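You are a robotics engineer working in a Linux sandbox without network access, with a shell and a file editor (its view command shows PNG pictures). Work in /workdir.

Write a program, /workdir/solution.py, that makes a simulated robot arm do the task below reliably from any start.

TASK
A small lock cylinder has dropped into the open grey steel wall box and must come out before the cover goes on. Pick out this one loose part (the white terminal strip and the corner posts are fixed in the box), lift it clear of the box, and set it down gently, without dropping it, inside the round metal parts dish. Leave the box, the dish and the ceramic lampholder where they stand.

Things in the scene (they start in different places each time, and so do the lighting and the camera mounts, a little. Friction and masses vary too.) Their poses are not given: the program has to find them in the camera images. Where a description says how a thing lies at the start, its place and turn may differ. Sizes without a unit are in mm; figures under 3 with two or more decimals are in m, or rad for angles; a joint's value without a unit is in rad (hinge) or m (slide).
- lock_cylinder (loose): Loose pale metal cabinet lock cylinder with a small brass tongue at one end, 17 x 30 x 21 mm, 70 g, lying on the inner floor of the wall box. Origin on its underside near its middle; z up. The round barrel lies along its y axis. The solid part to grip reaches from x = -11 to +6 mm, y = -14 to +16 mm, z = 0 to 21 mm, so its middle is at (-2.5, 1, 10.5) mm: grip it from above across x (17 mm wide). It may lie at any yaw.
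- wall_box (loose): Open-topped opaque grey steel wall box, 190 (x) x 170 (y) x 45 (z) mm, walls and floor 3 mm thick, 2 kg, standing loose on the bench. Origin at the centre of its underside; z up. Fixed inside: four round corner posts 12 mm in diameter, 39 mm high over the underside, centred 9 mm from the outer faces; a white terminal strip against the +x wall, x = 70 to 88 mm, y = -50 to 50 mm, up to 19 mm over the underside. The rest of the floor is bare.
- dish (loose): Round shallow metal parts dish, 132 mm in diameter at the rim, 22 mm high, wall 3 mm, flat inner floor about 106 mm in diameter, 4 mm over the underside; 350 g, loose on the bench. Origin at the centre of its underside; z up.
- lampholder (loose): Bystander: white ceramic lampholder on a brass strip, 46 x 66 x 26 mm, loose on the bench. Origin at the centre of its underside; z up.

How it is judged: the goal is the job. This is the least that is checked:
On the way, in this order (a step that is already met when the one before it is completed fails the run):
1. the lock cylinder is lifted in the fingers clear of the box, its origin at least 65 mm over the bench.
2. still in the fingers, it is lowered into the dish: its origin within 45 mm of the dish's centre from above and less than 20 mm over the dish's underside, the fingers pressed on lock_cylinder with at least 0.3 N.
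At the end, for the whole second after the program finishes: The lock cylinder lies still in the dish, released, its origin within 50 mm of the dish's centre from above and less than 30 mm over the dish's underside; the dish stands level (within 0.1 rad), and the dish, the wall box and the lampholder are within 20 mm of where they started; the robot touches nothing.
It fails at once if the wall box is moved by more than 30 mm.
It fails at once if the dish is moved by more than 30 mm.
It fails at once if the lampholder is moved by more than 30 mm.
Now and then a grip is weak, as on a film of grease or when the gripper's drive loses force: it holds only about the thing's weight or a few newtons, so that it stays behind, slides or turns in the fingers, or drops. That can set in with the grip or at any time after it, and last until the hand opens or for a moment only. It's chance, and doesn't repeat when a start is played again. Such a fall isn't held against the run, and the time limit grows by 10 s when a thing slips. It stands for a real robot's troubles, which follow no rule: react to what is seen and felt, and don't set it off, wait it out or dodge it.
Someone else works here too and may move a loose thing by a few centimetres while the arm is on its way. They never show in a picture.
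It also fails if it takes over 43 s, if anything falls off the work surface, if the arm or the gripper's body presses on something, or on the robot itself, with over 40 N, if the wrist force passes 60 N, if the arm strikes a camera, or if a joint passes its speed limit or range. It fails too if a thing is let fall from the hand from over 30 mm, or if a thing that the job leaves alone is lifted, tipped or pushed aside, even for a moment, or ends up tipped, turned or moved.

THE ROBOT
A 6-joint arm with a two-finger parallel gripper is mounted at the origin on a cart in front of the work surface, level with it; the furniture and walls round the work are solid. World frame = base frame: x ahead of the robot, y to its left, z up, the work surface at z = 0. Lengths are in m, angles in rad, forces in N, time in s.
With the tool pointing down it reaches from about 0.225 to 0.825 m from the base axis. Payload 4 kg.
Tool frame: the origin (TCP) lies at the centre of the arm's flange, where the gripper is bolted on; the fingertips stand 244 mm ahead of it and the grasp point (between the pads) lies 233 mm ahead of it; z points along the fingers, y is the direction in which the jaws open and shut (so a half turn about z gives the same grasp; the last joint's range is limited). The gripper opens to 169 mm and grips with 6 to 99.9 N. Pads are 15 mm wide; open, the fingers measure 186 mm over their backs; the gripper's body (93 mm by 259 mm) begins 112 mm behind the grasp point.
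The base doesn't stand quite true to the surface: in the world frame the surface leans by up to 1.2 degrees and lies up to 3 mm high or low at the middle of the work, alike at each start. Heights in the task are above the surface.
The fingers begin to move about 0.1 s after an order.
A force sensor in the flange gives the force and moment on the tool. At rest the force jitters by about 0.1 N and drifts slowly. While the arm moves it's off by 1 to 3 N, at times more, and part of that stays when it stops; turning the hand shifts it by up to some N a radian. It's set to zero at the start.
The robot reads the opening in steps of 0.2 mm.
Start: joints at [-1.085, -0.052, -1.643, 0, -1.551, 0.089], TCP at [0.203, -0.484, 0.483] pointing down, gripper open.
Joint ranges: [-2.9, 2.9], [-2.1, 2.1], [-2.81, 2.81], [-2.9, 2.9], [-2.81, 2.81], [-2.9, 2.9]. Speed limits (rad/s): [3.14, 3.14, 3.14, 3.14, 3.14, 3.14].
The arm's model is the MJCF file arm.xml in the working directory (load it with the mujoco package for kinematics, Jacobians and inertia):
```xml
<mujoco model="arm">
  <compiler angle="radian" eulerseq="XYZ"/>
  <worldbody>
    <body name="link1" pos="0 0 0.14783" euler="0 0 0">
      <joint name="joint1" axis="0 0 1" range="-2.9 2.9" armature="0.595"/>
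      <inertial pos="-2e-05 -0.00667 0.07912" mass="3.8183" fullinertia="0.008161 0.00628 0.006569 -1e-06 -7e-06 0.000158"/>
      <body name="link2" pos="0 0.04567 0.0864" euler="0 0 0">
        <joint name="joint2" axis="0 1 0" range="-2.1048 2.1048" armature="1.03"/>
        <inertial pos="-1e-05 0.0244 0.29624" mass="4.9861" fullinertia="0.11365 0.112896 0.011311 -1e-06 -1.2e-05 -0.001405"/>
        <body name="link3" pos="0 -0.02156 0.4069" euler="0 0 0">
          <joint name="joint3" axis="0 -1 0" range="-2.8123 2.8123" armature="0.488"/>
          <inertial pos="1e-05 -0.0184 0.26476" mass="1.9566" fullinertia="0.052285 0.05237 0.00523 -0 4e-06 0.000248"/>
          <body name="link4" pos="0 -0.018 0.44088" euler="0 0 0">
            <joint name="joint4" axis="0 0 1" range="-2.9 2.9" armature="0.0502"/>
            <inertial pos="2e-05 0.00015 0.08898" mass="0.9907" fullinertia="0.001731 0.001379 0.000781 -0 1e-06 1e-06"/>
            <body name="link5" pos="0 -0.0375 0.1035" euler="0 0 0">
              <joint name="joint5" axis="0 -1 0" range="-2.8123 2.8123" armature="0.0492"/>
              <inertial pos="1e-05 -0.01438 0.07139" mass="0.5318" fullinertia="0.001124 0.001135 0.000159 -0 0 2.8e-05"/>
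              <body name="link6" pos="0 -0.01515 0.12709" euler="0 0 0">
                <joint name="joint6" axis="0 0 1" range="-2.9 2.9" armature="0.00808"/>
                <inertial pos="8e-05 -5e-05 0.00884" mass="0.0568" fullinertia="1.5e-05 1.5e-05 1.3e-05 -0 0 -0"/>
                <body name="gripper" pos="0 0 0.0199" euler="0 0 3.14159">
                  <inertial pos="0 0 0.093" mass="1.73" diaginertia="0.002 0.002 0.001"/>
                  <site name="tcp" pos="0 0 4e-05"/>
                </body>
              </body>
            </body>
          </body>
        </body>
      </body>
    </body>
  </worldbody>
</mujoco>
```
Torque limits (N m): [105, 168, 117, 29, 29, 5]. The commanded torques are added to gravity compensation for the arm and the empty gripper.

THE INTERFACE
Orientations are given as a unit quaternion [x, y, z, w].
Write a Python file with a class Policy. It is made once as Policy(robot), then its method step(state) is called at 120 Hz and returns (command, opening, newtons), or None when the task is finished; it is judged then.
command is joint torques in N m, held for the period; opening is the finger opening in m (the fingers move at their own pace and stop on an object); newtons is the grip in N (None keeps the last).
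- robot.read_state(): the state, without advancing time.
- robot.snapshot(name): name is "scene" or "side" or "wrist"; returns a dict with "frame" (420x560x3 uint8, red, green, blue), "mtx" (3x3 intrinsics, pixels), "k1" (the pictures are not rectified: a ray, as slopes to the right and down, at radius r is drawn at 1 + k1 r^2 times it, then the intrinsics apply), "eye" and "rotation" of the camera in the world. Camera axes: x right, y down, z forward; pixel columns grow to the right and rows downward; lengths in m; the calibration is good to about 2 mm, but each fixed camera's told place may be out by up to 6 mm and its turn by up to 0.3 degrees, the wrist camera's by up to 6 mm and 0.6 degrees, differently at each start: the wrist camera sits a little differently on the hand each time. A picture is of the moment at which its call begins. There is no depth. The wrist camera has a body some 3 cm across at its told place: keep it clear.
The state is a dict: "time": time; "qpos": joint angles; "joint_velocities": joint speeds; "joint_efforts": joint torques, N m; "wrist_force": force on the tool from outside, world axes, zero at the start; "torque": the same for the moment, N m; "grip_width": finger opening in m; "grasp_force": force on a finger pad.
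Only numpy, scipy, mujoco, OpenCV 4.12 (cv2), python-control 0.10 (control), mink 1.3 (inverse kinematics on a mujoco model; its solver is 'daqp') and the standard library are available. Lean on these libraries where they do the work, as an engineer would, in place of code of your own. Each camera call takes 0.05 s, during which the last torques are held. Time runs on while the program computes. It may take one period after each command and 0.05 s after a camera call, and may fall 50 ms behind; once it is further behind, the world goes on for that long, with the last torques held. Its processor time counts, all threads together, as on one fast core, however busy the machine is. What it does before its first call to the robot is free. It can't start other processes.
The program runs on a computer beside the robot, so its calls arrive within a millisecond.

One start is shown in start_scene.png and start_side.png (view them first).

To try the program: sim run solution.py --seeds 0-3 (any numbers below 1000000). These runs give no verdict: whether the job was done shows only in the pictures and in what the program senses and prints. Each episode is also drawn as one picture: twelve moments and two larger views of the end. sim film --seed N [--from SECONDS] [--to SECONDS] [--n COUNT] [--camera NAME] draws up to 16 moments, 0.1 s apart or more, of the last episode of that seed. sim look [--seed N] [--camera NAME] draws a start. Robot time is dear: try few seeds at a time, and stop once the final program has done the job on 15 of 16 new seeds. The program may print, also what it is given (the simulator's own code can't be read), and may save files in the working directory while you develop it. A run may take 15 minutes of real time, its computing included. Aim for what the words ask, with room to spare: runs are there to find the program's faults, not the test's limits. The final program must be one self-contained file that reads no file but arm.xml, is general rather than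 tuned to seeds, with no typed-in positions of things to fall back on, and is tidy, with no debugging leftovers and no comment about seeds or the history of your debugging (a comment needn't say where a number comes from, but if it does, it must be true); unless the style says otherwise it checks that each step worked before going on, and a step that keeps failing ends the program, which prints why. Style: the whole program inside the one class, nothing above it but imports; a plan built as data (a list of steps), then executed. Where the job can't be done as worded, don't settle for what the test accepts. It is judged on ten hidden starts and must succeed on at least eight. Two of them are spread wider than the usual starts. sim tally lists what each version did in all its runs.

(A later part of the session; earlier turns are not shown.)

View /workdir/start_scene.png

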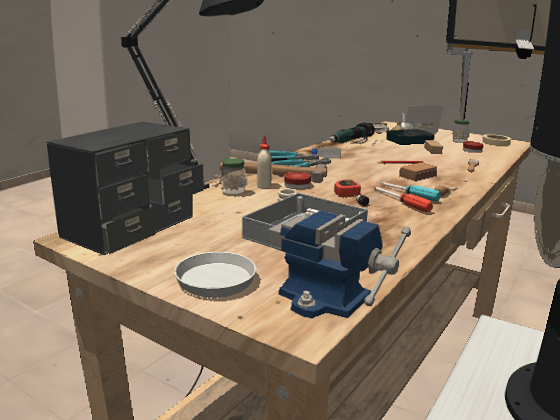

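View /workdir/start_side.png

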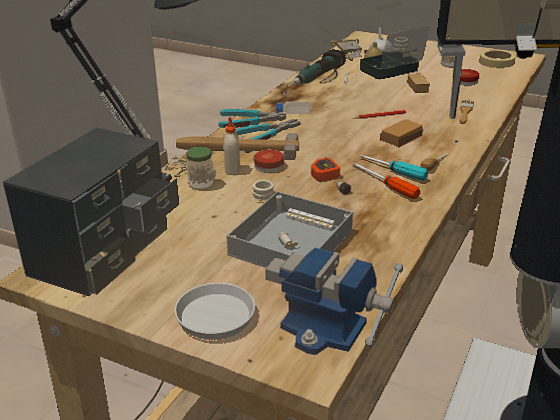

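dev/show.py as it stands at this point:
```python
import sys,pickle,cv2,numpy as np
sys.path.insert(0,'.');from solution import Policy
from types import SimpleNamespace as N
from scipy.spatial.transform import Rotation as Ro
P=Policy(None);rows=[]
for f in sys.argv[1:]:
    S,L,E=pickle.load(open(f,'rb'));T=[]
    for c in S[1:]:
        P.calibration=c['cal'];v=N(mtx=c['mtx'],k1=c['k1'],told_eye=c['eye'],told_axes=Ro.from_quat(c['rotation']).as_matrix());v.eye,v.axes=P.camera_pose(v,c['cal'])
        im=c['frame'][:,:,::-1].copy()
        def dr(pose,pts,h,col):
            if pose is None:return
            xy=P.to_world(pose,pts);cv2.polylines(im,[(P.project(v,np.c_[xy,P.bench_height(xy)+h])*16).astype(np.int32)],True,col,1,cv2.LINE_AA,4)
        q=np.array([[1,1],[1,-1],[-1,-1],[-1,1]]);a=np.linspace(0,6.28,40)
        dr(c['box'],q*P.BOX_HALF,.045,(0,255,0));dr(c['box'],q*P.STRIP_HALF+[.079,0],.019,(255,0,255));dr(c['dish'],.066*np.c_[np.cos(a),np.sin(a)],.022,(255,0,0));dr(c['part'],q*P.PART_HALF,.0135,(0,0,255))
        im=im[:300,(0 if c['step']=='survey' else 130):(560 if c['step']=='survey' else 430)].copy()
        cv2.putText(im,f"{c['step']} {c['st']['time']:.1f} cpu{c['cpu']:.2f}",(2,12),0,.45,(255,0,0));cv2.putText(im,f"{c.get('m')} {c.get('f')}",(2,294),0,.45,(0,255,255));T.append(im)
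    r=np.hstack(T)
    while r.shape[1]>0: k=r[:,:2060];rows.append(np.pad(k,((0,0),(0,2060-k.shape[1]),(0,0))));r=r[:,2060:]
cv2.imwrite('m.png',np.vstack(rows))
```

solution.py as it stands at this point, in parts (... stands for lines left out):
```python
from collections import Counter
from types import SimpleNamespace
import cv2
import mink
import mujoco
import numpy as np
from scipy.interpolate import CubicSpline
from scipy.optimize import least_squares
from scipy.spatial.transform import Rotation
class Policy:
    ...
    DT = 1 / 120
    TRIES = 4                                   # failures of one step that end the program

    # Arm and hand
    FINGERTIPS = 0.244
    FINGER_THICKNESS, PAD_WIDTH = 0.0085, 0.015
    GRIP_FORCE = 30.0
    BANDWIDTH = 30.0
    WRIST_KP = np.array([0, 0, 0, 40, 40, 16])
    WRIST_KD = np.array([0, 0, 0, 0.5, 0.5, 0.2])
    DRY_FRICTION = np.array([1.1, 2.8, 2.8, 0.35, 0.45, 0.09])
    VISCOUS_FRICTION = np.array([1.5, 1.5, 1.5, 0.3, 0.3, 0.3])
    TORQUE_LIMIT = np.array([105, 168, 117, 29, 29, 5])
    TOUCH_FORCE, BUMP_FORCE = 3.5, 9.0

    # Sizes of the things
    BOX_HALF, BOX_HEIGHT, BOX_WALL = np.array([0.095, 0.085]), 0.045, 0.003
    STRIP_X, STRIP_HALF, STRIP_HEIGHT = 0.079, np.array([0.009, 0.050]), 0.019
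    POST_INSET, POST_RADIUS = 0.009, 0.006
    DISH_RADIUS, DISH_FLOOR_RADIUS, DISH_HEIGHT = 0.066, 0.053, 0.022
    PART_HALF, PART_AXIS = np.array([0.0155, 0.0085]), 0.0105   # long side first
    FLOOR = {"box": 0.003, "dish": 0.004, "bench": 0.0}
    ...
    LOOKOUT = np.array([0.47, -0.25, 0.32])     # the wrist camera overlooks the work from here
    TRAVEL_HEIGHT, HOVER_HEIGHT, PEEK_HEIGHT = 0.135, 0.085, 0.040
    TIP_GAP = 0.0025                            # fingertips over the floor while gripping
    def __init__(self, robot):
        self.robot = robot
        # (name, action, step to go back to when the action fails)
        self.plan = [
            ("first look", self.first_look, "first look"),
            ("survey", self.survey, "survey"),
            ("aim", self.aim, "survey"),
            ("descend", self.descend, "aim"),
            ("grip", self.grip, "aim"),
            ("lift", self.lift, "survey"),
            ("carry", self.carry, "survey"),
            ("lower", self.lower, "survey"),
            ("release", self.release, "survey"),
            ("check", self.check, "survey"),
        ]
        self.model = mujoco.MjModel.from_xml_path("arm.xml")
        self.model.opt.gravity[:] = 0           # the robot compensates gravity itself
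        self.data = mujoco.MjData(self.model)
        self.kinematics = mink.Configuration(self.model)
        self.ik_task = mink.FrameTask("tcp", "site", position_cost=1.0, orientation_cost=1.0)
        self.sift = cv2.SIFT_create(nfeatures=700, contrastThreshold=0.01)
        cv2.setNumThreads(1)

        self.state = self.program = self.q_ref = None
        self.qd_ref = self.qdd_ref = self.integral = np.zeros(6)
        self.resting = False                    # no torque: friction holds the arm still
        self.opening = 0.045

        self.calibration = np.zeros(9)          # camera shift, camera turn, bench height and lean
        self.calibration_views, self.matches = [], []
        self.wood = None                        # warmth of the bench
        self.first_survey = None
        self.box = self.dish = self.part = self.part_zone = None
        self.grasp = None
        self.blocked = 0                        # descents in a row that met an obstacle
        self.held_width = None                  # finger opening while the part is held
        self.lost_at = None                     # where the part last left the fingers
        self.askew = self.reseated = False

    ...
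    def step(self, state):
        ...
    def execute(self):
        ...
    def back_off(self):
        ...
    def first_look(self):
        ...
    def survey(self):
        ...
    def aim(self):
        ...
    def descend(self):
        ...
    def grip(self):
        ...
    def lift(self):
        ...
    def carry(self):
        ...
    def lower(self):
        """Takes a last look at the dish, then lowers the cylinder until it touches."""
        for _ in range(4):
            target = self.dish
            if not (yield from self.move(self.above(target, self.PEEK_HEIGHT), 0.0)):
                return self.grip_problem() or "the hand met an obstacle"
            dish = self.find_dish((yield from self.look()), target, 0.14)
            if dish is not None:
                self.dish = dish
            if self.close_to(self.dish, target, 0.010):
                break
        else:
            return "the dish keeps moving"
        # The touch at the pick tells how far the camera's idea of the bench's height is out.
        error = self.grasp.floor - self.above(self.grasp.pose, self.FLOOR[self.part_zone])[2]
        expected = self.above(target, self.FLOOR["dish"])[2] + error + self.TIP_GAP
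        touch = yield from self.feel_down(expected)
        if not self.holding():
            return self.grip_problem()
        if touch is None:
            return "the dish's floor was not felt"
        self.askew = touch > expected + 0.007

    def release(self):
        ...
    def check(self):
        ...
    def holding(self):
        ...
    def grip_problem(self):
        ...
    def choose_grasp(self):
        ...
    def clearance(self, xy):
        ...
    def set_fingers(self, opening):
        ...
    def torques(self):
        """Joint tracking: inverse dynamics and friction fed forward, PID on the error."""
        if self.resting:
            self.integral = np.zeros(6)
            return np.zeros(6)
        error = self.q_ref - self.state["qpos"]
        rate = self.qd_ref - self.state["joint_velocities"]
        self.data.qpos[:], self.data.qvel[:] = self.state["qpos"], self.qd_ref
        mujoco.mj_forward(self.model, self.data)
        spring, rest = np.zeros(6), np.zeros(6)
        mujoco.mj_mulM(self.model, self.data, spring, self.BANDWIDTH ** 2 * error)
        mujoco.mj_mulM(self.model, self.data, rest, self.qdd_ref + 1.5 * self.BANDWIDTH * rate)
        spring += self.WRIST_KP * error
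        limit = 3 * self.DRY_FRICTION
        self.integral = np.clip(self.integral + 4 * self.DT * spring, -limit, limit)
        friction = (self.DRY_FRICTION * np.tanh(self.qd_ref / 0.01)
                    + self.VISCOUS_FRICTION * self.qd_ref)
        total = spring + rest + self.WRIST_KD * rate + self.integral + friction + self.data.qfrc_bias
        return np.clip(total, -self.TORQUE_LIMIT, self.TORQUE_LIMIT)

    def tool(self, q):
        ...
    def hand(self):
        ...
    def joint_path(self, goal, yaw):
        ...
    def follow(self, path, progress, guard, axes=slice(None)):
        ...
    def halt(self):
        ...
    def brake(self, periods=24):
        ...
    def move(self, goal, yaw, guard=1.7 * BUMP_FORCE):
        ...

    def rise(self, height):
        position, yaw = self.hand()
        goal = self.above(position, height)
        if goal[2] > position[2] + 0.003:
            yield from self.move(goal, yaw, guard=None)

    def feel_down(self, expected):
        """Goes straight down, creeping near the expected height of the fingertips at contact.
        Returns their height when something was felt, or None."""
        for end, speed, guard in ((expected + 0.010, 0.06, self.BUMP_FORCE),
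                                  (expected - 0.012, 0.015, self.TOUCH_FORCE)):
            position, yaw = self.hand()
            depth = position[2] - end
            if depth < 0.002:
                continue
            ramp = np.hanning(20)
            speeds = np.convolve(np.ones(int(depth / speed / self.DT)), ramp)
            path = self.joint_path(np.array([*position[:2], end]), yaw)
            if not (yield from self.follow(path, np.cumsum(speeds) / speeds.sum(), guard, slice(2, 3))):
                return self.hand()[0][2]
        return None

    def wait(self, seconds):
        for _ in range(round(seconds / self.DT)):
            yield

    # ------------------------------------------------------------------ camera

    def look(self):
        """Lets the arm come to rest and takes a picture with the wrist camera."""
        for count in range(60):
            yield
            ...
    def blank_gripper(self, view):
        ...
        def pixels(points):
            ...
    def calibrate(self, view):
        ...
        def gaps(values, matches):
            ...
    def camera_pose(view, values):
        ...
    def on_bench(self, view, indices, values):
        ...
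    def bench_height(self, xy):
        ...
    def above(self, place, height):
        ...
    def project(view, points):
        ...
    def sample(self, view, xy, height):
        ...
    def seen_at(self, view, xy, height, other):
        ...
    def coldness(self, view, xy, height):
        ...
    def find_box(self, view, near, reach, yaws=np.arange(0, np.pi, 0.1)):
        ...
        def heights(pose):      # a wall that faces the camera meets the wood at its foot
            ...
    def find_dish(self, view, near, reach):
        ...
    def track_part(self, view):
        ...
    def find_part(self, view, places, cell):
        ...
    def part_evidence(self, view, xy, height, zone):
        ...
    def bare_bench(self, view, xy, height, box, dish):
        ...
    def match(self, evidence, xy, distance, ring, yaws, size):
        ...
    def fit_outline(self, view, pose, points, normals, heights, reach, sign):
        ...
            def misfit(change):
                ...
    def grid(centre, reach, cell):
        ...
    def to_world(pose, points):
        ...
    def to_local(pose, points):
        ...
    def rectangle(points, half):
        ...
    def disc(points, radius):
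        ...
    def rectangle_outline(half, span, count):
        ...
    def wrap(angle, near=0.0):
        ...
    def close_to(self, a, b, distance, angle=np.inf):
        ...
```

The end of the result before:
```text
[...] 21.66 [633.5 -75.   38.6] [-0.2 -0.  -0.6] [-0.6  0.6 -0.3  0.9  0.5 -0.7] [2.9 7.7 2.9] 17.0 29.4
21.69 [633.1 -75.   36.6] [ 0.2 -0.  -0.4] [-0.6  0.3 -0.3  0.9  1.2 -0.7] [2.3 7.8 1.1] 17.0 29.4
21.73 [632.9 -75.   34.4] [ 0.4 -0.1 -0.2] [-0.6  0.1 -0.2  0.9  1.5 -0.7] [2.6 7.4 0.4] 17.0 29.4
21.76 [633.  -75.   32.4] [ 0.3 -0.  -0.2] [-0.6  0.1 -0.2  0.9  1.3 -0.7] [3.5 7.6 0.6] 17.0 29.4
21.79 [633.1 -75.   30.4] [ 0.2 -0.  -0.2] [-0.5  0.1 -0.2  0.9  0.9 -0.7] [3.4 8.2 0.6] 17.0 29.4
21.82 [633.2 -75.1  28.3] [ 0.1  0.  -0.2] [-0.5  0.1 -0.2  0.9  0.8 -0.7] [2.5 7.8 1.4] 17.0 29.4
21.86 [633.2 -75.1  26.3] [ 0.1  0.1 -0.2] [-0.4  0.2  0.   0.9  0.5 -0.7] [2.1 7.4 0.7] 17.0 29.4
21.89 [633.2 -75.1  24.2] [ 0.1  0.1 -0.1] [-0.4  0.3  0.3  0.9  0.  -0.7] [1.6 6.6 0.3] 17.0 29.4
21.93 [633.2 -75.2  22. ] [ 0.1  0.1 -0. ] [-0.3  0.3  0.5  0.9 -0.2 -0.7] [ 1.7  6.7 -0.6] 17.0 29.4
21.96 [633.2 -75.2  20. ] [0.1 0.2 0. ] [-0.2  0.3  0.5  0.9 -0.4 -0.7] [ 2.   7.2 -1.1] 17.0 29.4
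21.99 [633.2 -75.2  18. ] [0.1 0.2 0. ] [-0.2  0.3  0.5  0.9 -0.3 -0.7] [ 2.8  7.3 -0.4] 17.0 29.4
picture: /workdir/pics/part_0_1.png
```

```bash
cd /workdir; python - <<'E'
s=open('solution.py').read()
def rep(a,b):
    global s
    assert s.count(a)==1,a
    s=s.replace(a,b)
rep('''    BANDWIDTH = 30.0
    WRIST_KP = np.array([0, 0, 0, 40, 40, 16])
    WRIST_KD = np.array([0, 0, 0, 0.5, 0.5, 0.2])
''','''    KP = np.array([1200, 2000, 1200, 130, 140, 20])
    KD = np.array([52, 90, 46, 4.0, 4.2, 0.55])  # kept under rotor inertia / period
''')
a=s.index("        spring, rest = np.zeros(6)");b=s.index("        return np.clip(total")
s=s[:a]+'''        inertia = np.zeros(6)
        mujoco.mj_mulM(self.model, self.data, inertia, self.qdd_ref)
        friction = (self.DRY_FRICTION * np.tanh(self.qd_ref / 0.01)
                    + self.VISCOUS_FRICTION * self.qd_ref)
        limit = 3 * self.DRY_FRICTION
        self.integral = np.clip(self.integral + 4 * self.DT * self.KP * error, -limit, limit)
        total = (inertia + self.data.qfrc_bias + friction
                 + self.KP * error + self.KD * rate + self.integral)
'''+s[b:]
rep("nfeatures=700, ","")
a=s.index("    def feel_down");b=s.index("    def wait")
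s=s[:a]+'''    def feel_down(self, expected):
        """Goes straight down, creeping near the expected height of the fingertips at contact.
        Returns their height when something was felt, or None."""
        if not (yield from self.sink(expected + 0.009, 0.06, self.BUMP_FORCE)):
            position, yaw = self.hand()         # only a touch felt while creeping counts
            yield from self.move(position + [0, 0, 0.005], yaw, guard=None)
        if (yield from self.sink(expected - 0.012, 0.015, self.TOUCH_FORCE)):
            return None
        return self.hand()[0][2]

    def sink(self, height, speed, guard):
        """Goes straight down at a steady speed; returns whether it got to the height."""
        position, yaw = self.hand()
        periods = int((position[2] - height) / speed / self.DT)
        if periods < 1:
            return True
        speeds = np.convolve(np.ones(periods), np.hanning(20))
        path = self.joint_path(np.array([*position[:2], height]), yaw)
        return (yield from self.follow(path, np.cumsum(speeds) / speeds.sum(), guard, slice(2, 3)))

'''+s[b:]
rep('''        self.askew = touch''','''        if touch > expected + 0.018:
            return f"the hand was stopped {1000 * (touch - expected):.0f} mm over the dish's floor"
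        self.askew = touch''')
open('solution.py','w').write(s)
E
cat >> dev/pl.py <<'E'
E
cat > dev/sum.py <<'E'
import sys,pickle,numpy as np
for f in sys.argv[1:]:
    S,L,E=pickle.load(open(f,'rb'));v=L[:,18:24];ch=np.abs(v[2:]-2*v[1:-1]+v[:-2])
    print(f,'chatter99',np.percentile(ch,99,axis=0).round(3),'err',(np.abs(L[:,1:7]-L[:,7:13]).max(0)*1e3).round(0),'w',[round(c['st']['grip_width']*1e3,1) for c in S if c['step'] in('carry','lower')],'cpu',max(c['cpu'] for c in S).__round__(2))
E
cat solution.py dev/tail.py > dbg.py; sim run dbg.py --seeds 2,5,9 ; python dev/sum.py dev/r_*;  python dev/show.py $(ls dev/r_*|tail -3)
```

View /workdir/m.png

```text
seed 2: ran (14.1 s, 0.16 s of it while the program computed)
  peaks (forces smoothed over 0.04 s; joint_speed as a share of its limit): {'wrist_N': 5.35, 'joint_speed': 0.55}
  printed:
     feel descend 5.8 -1.2
     feel lower 11.6 -0.7
    12.8 s: done, the lock cylinder lies in the dish.
      dev/r_1799218018770.pkl box [ 0.476 -0.231  0.774] dish [ 0.514 -0.474] grasp [ 0.478 -0.228 -1.013] cal [ -1.6  -5.   -2.3  -1.7  -3.7  -4.1  -0.3   9.2 -10.1] [64, 26, 55]
seed 5: ran (13.84 s, 0.15 s of it while the program computed)
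  peaks (forces smoothed over 0.04 s; joint_speed as a share of its limit): {'wrist_N': 4.19, 'joint_speed': 0.27}
  printed:
     feel descend 5.8 -0.8
     feel lower 11.3 -1.6
    12.5 s: done, the lock cylinder lies in the dish.
      dev/r_1799218019220.pkl box [ 0.504 -0.281  4.606] dish [ 0.638 -0.107] grasp [ 0.518 -0.3   -0.327] cal [-2.8  4.5 -1.2  0.2  0.1 -4.  -0.5  9.1 -9.1] [79, 70, 72]
seed 9: ran (14.3 s, 0.19 s of it while the program computed)
  peaks (forces smoothed over 0.04 s; joint_speed as a share of its limit): {'wrist_N': 4.52, 'joint_speed': 0.43}
  printed:
     feel descend 5.9 -1.8
     feel lower 11.8 -1.5
    12.9 s: done, the lock cylinder lies in the dish.
      dev/r_1799218019294.pkl box [ 0.539 -0.351  2.021] dish [ 0.562 -0.09 ] grasp [ 0.543 -0.358 -1.142] cal [ -3.9  -0.8   1.   -4.9  -1.5  -0.    0.2  10.  -11.2] [95, 103, 91]
seed 2 drawn, picture: /workdir/pics/film_6_2.png
seed 5 drawn, picture: /workdir/pics/film_6_5.png
seed 9 drawn, picture: /workdir/pics/film_6_9.png
3 run
dev/r_1799217924530.pkl chatter99 [0.083 2.177 3.699 2.838 5.31  0.02 ] err [3. 2. 4. 2. 7. 8.] w [16.8, 16.8, 17.0, 17.0] cpu 0.2
dev/r_1799218018770.pkl chatter99 [0.013 0.007 0.009 0.01  0.029 0.032] err [2. 2. 2. 2. 5. 5.] w [16.8, 16.8] cpu 0.17
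dev/r_1799218019220.pkl chatter99 [0.024 0.007 0.008 0.018 0.028 0.015] err [2. 2. 2. 2. 3. 5.] w [16.8, 16.8] cpu 0.16
dev/r_1799218019294.pkl chatter99 [0.017 0.007 0.008 0.011 0.018 0.032] err [2. 1. 2. 2. 3. 6.] w [17.0, 17.0] cpu 0.17
```

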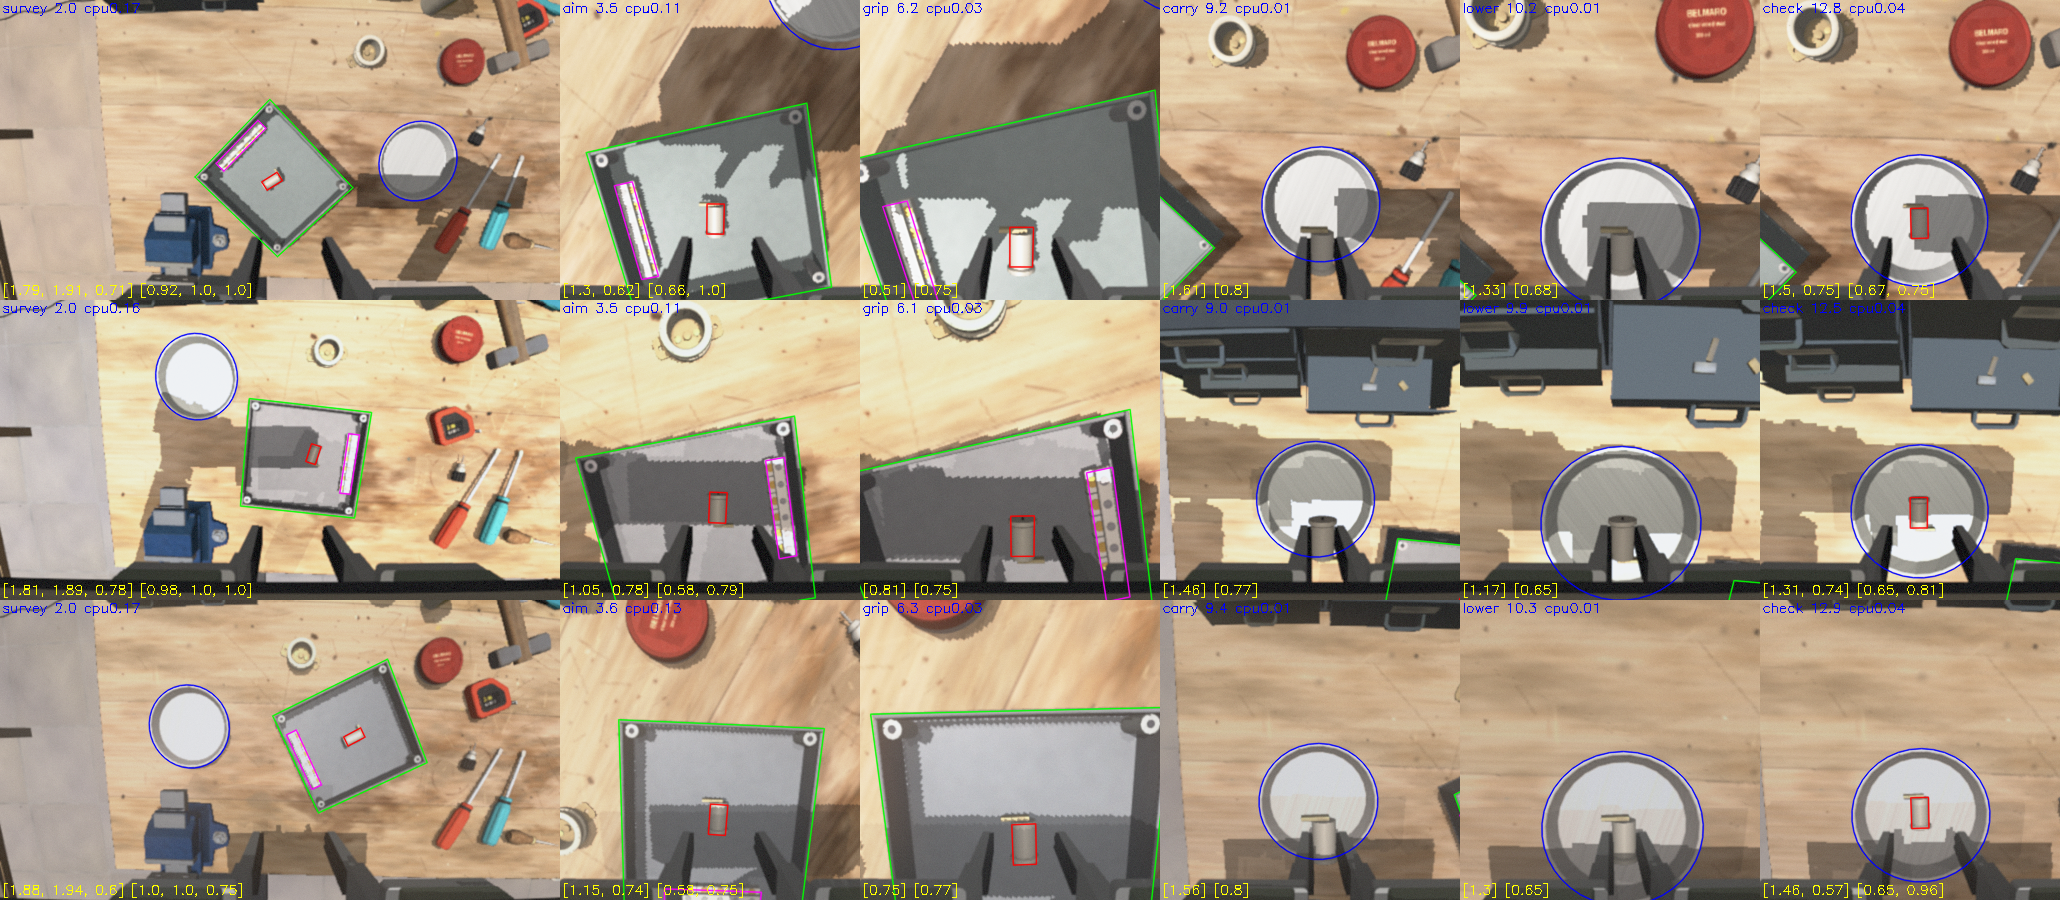

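```bash
cd /workdir; cat > dev/mk.sh <<'E'
# usage: mk.sh out 'condition'
cat solution.py dev/tail.py > $1
cat >> $1 <<F
    t0=None
    def HOOK(s,r):
        p=s.hand()[0]; t=s.state['time']
        if s.t0 is None and s.held_width is not None and ($2): s.t0=t; print('  forced drop',round(t,1),p.round(3))
        return (r[0],0.024,r[2]) if s.t0 is not None and t<s.t0+.22 else r
F
E
sh dev/mk.sh d1.py "s.cur=='lift' and p[2]>.05"
sh dev/mk.sh d2.py "s.cur=='carry' and np.linalg.norm(p[:2]-s.dish[:2])<.135"
sh dev/mk.sh d3.py "s.cur=='carry' and np.linalg.norm(p[:2]-s.dish[:2])<.01"
sim run d1.py --seeds 3; sim run d2.py --seeds 4,7; sim run d3.py --seeds 8;  python dev/show.py $(ls dev/r_*|tail -4)
```

View /workdir/m.png

```text
seed 3: ran (12.91 s, 0.79 s of it while the program computed)
  peaks (forces smoothed over 0.04 s; joint_speed as a share of its limit): {'wrist_N': 4.33, 'joint_speed': 0.27}
  printed:
     feel descend 5.9 -1.5
      forced drop 7.2 [ 0.495 -0.399  0.051]
    7.8 s: lift failed: the cylinder slipped out of the fingers
    9.7 s: aim failed: there is no room for the fingers
    10.3 s: aim failed: there is no room for the fingers
    10.8 s: aim failed: there is no room for the fingers
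    11.4 s: aim failed: there is no room for the fingers
    Giving up: aim failed 4 times, last because there is no room for the fingers.
      dev/r_1799218054740.pkl box [ 0.486 -0.372  1.781] dish [ 0.63  -0.069] grasp None cal [ -2.8  -0.3   1.6   2.4   4.8   0.2   0.4   9.2 -10.3] [57, 53, 72]
seed 3 drawn, picture: /workdir/pics/film_7_3.png
1 run
seed 4: ran (24.31 s, 0.41 s of it while the program computed)
  peaks (forces smoothed over 0.04 s; joint_speed as a share of its limit): {'wrist_N': 4.09, 'joint_speed': 0.55}
  printed:
     feel descend 5.8 -0.4
      forced drop 8.4 [ 0.515 -0.315  0.135]
    9.0 s: carry failed: the cylinder slipped out of the fingers
    11.0 s: aim failed: there is no room for the fingers
     feel descend 16.6 -0.7
     feel lower 21.8 -1.6
    23.0 s: done, the lock cylinder lies in the dish.
      dev/r_1799218076549.pkl box [ 0.584 -0.175  0.85 ] dish [ 0.476 -0.448] grasp [ 0.494 -0.454 -0.81 ] cal [ -1.8   1.9  -4.4   2.3   1.2   6.7  -0.9   7.5 -12. ] [51, 49, 22]
seed 7: ran (14.12 s, 0.81 s of it while the program computed)
  peaks (forces smoothed over 0.04 s; joint_speed as a share of its limit): {'wrist_N': 4.12, 'joint_speed': 0.27}
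  printed:
     feel descend 5.8 -1.2
      forced drop 8.4 [ 0.561 -0.206  0.135]
    9.0 s: carry failed: the cylinder slipped out of the fingers
    10.9 s: aim failed: there is no room for the fingers
    11.5 s: aim failed: there is no room for the fingers
    12.0 s: aim failed: there is no room for the fingers
    12.6 s: aim failed: there is no room for the fingers
    Giving up: aim failed 4 times, last because there is no room for the fingers.
      dev/r_1799218071485.pkl box [ 0.485 -0.354  2.451] dish [ 0.617 -0.083] grasp None cal [ -0.5  -0.8   0.4   4.9  -2.6   2.1   0.1   8.2 -10.2] [100, 68, 83]
seed 4 drawn, picture: /workdir/pics/film_9_4.png
seed 7 drawn, picture: /workdir/pics/film_9_7.png
2 run
seed 8: ran (15.37 s, 0.82 s of it while the program computed)
  peaks (forces smoothed over 0.04 s; joint_speed as a share of its limit): {'wrist_N': 4.01, 'joint_speed': 0.55}
  printed:
     feel descend 6.3 -1.4
      forced drop 9.8 [ 0.444 -0.4    0.137]
    10.3 s: carry failed: the cylinder slipped out of the fingers
    12.2 s: aim failed: there is no room for the fingers
    12.7 s: aim failed: there is no room for the fingers
    13.3 s: aim failed: there is no room for the fingers
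    13.8 s: aim failed: there is no room for the fingers
    Giving up: aim failed 4 times, last because there is no room for the fingers.
      dev/r_1799218094919.pkl box [ 0.525 -0.202  4.231] dish [ 0.442 -0.409] grasp None cal [  0.9  -1.3   0.    2.2  -3.8  -5.5   0.1   8.7 -11.9] [93, 21, 29]
seed 8 drawn, picture: /workdir/pics/film_10_8.png
1 run
```

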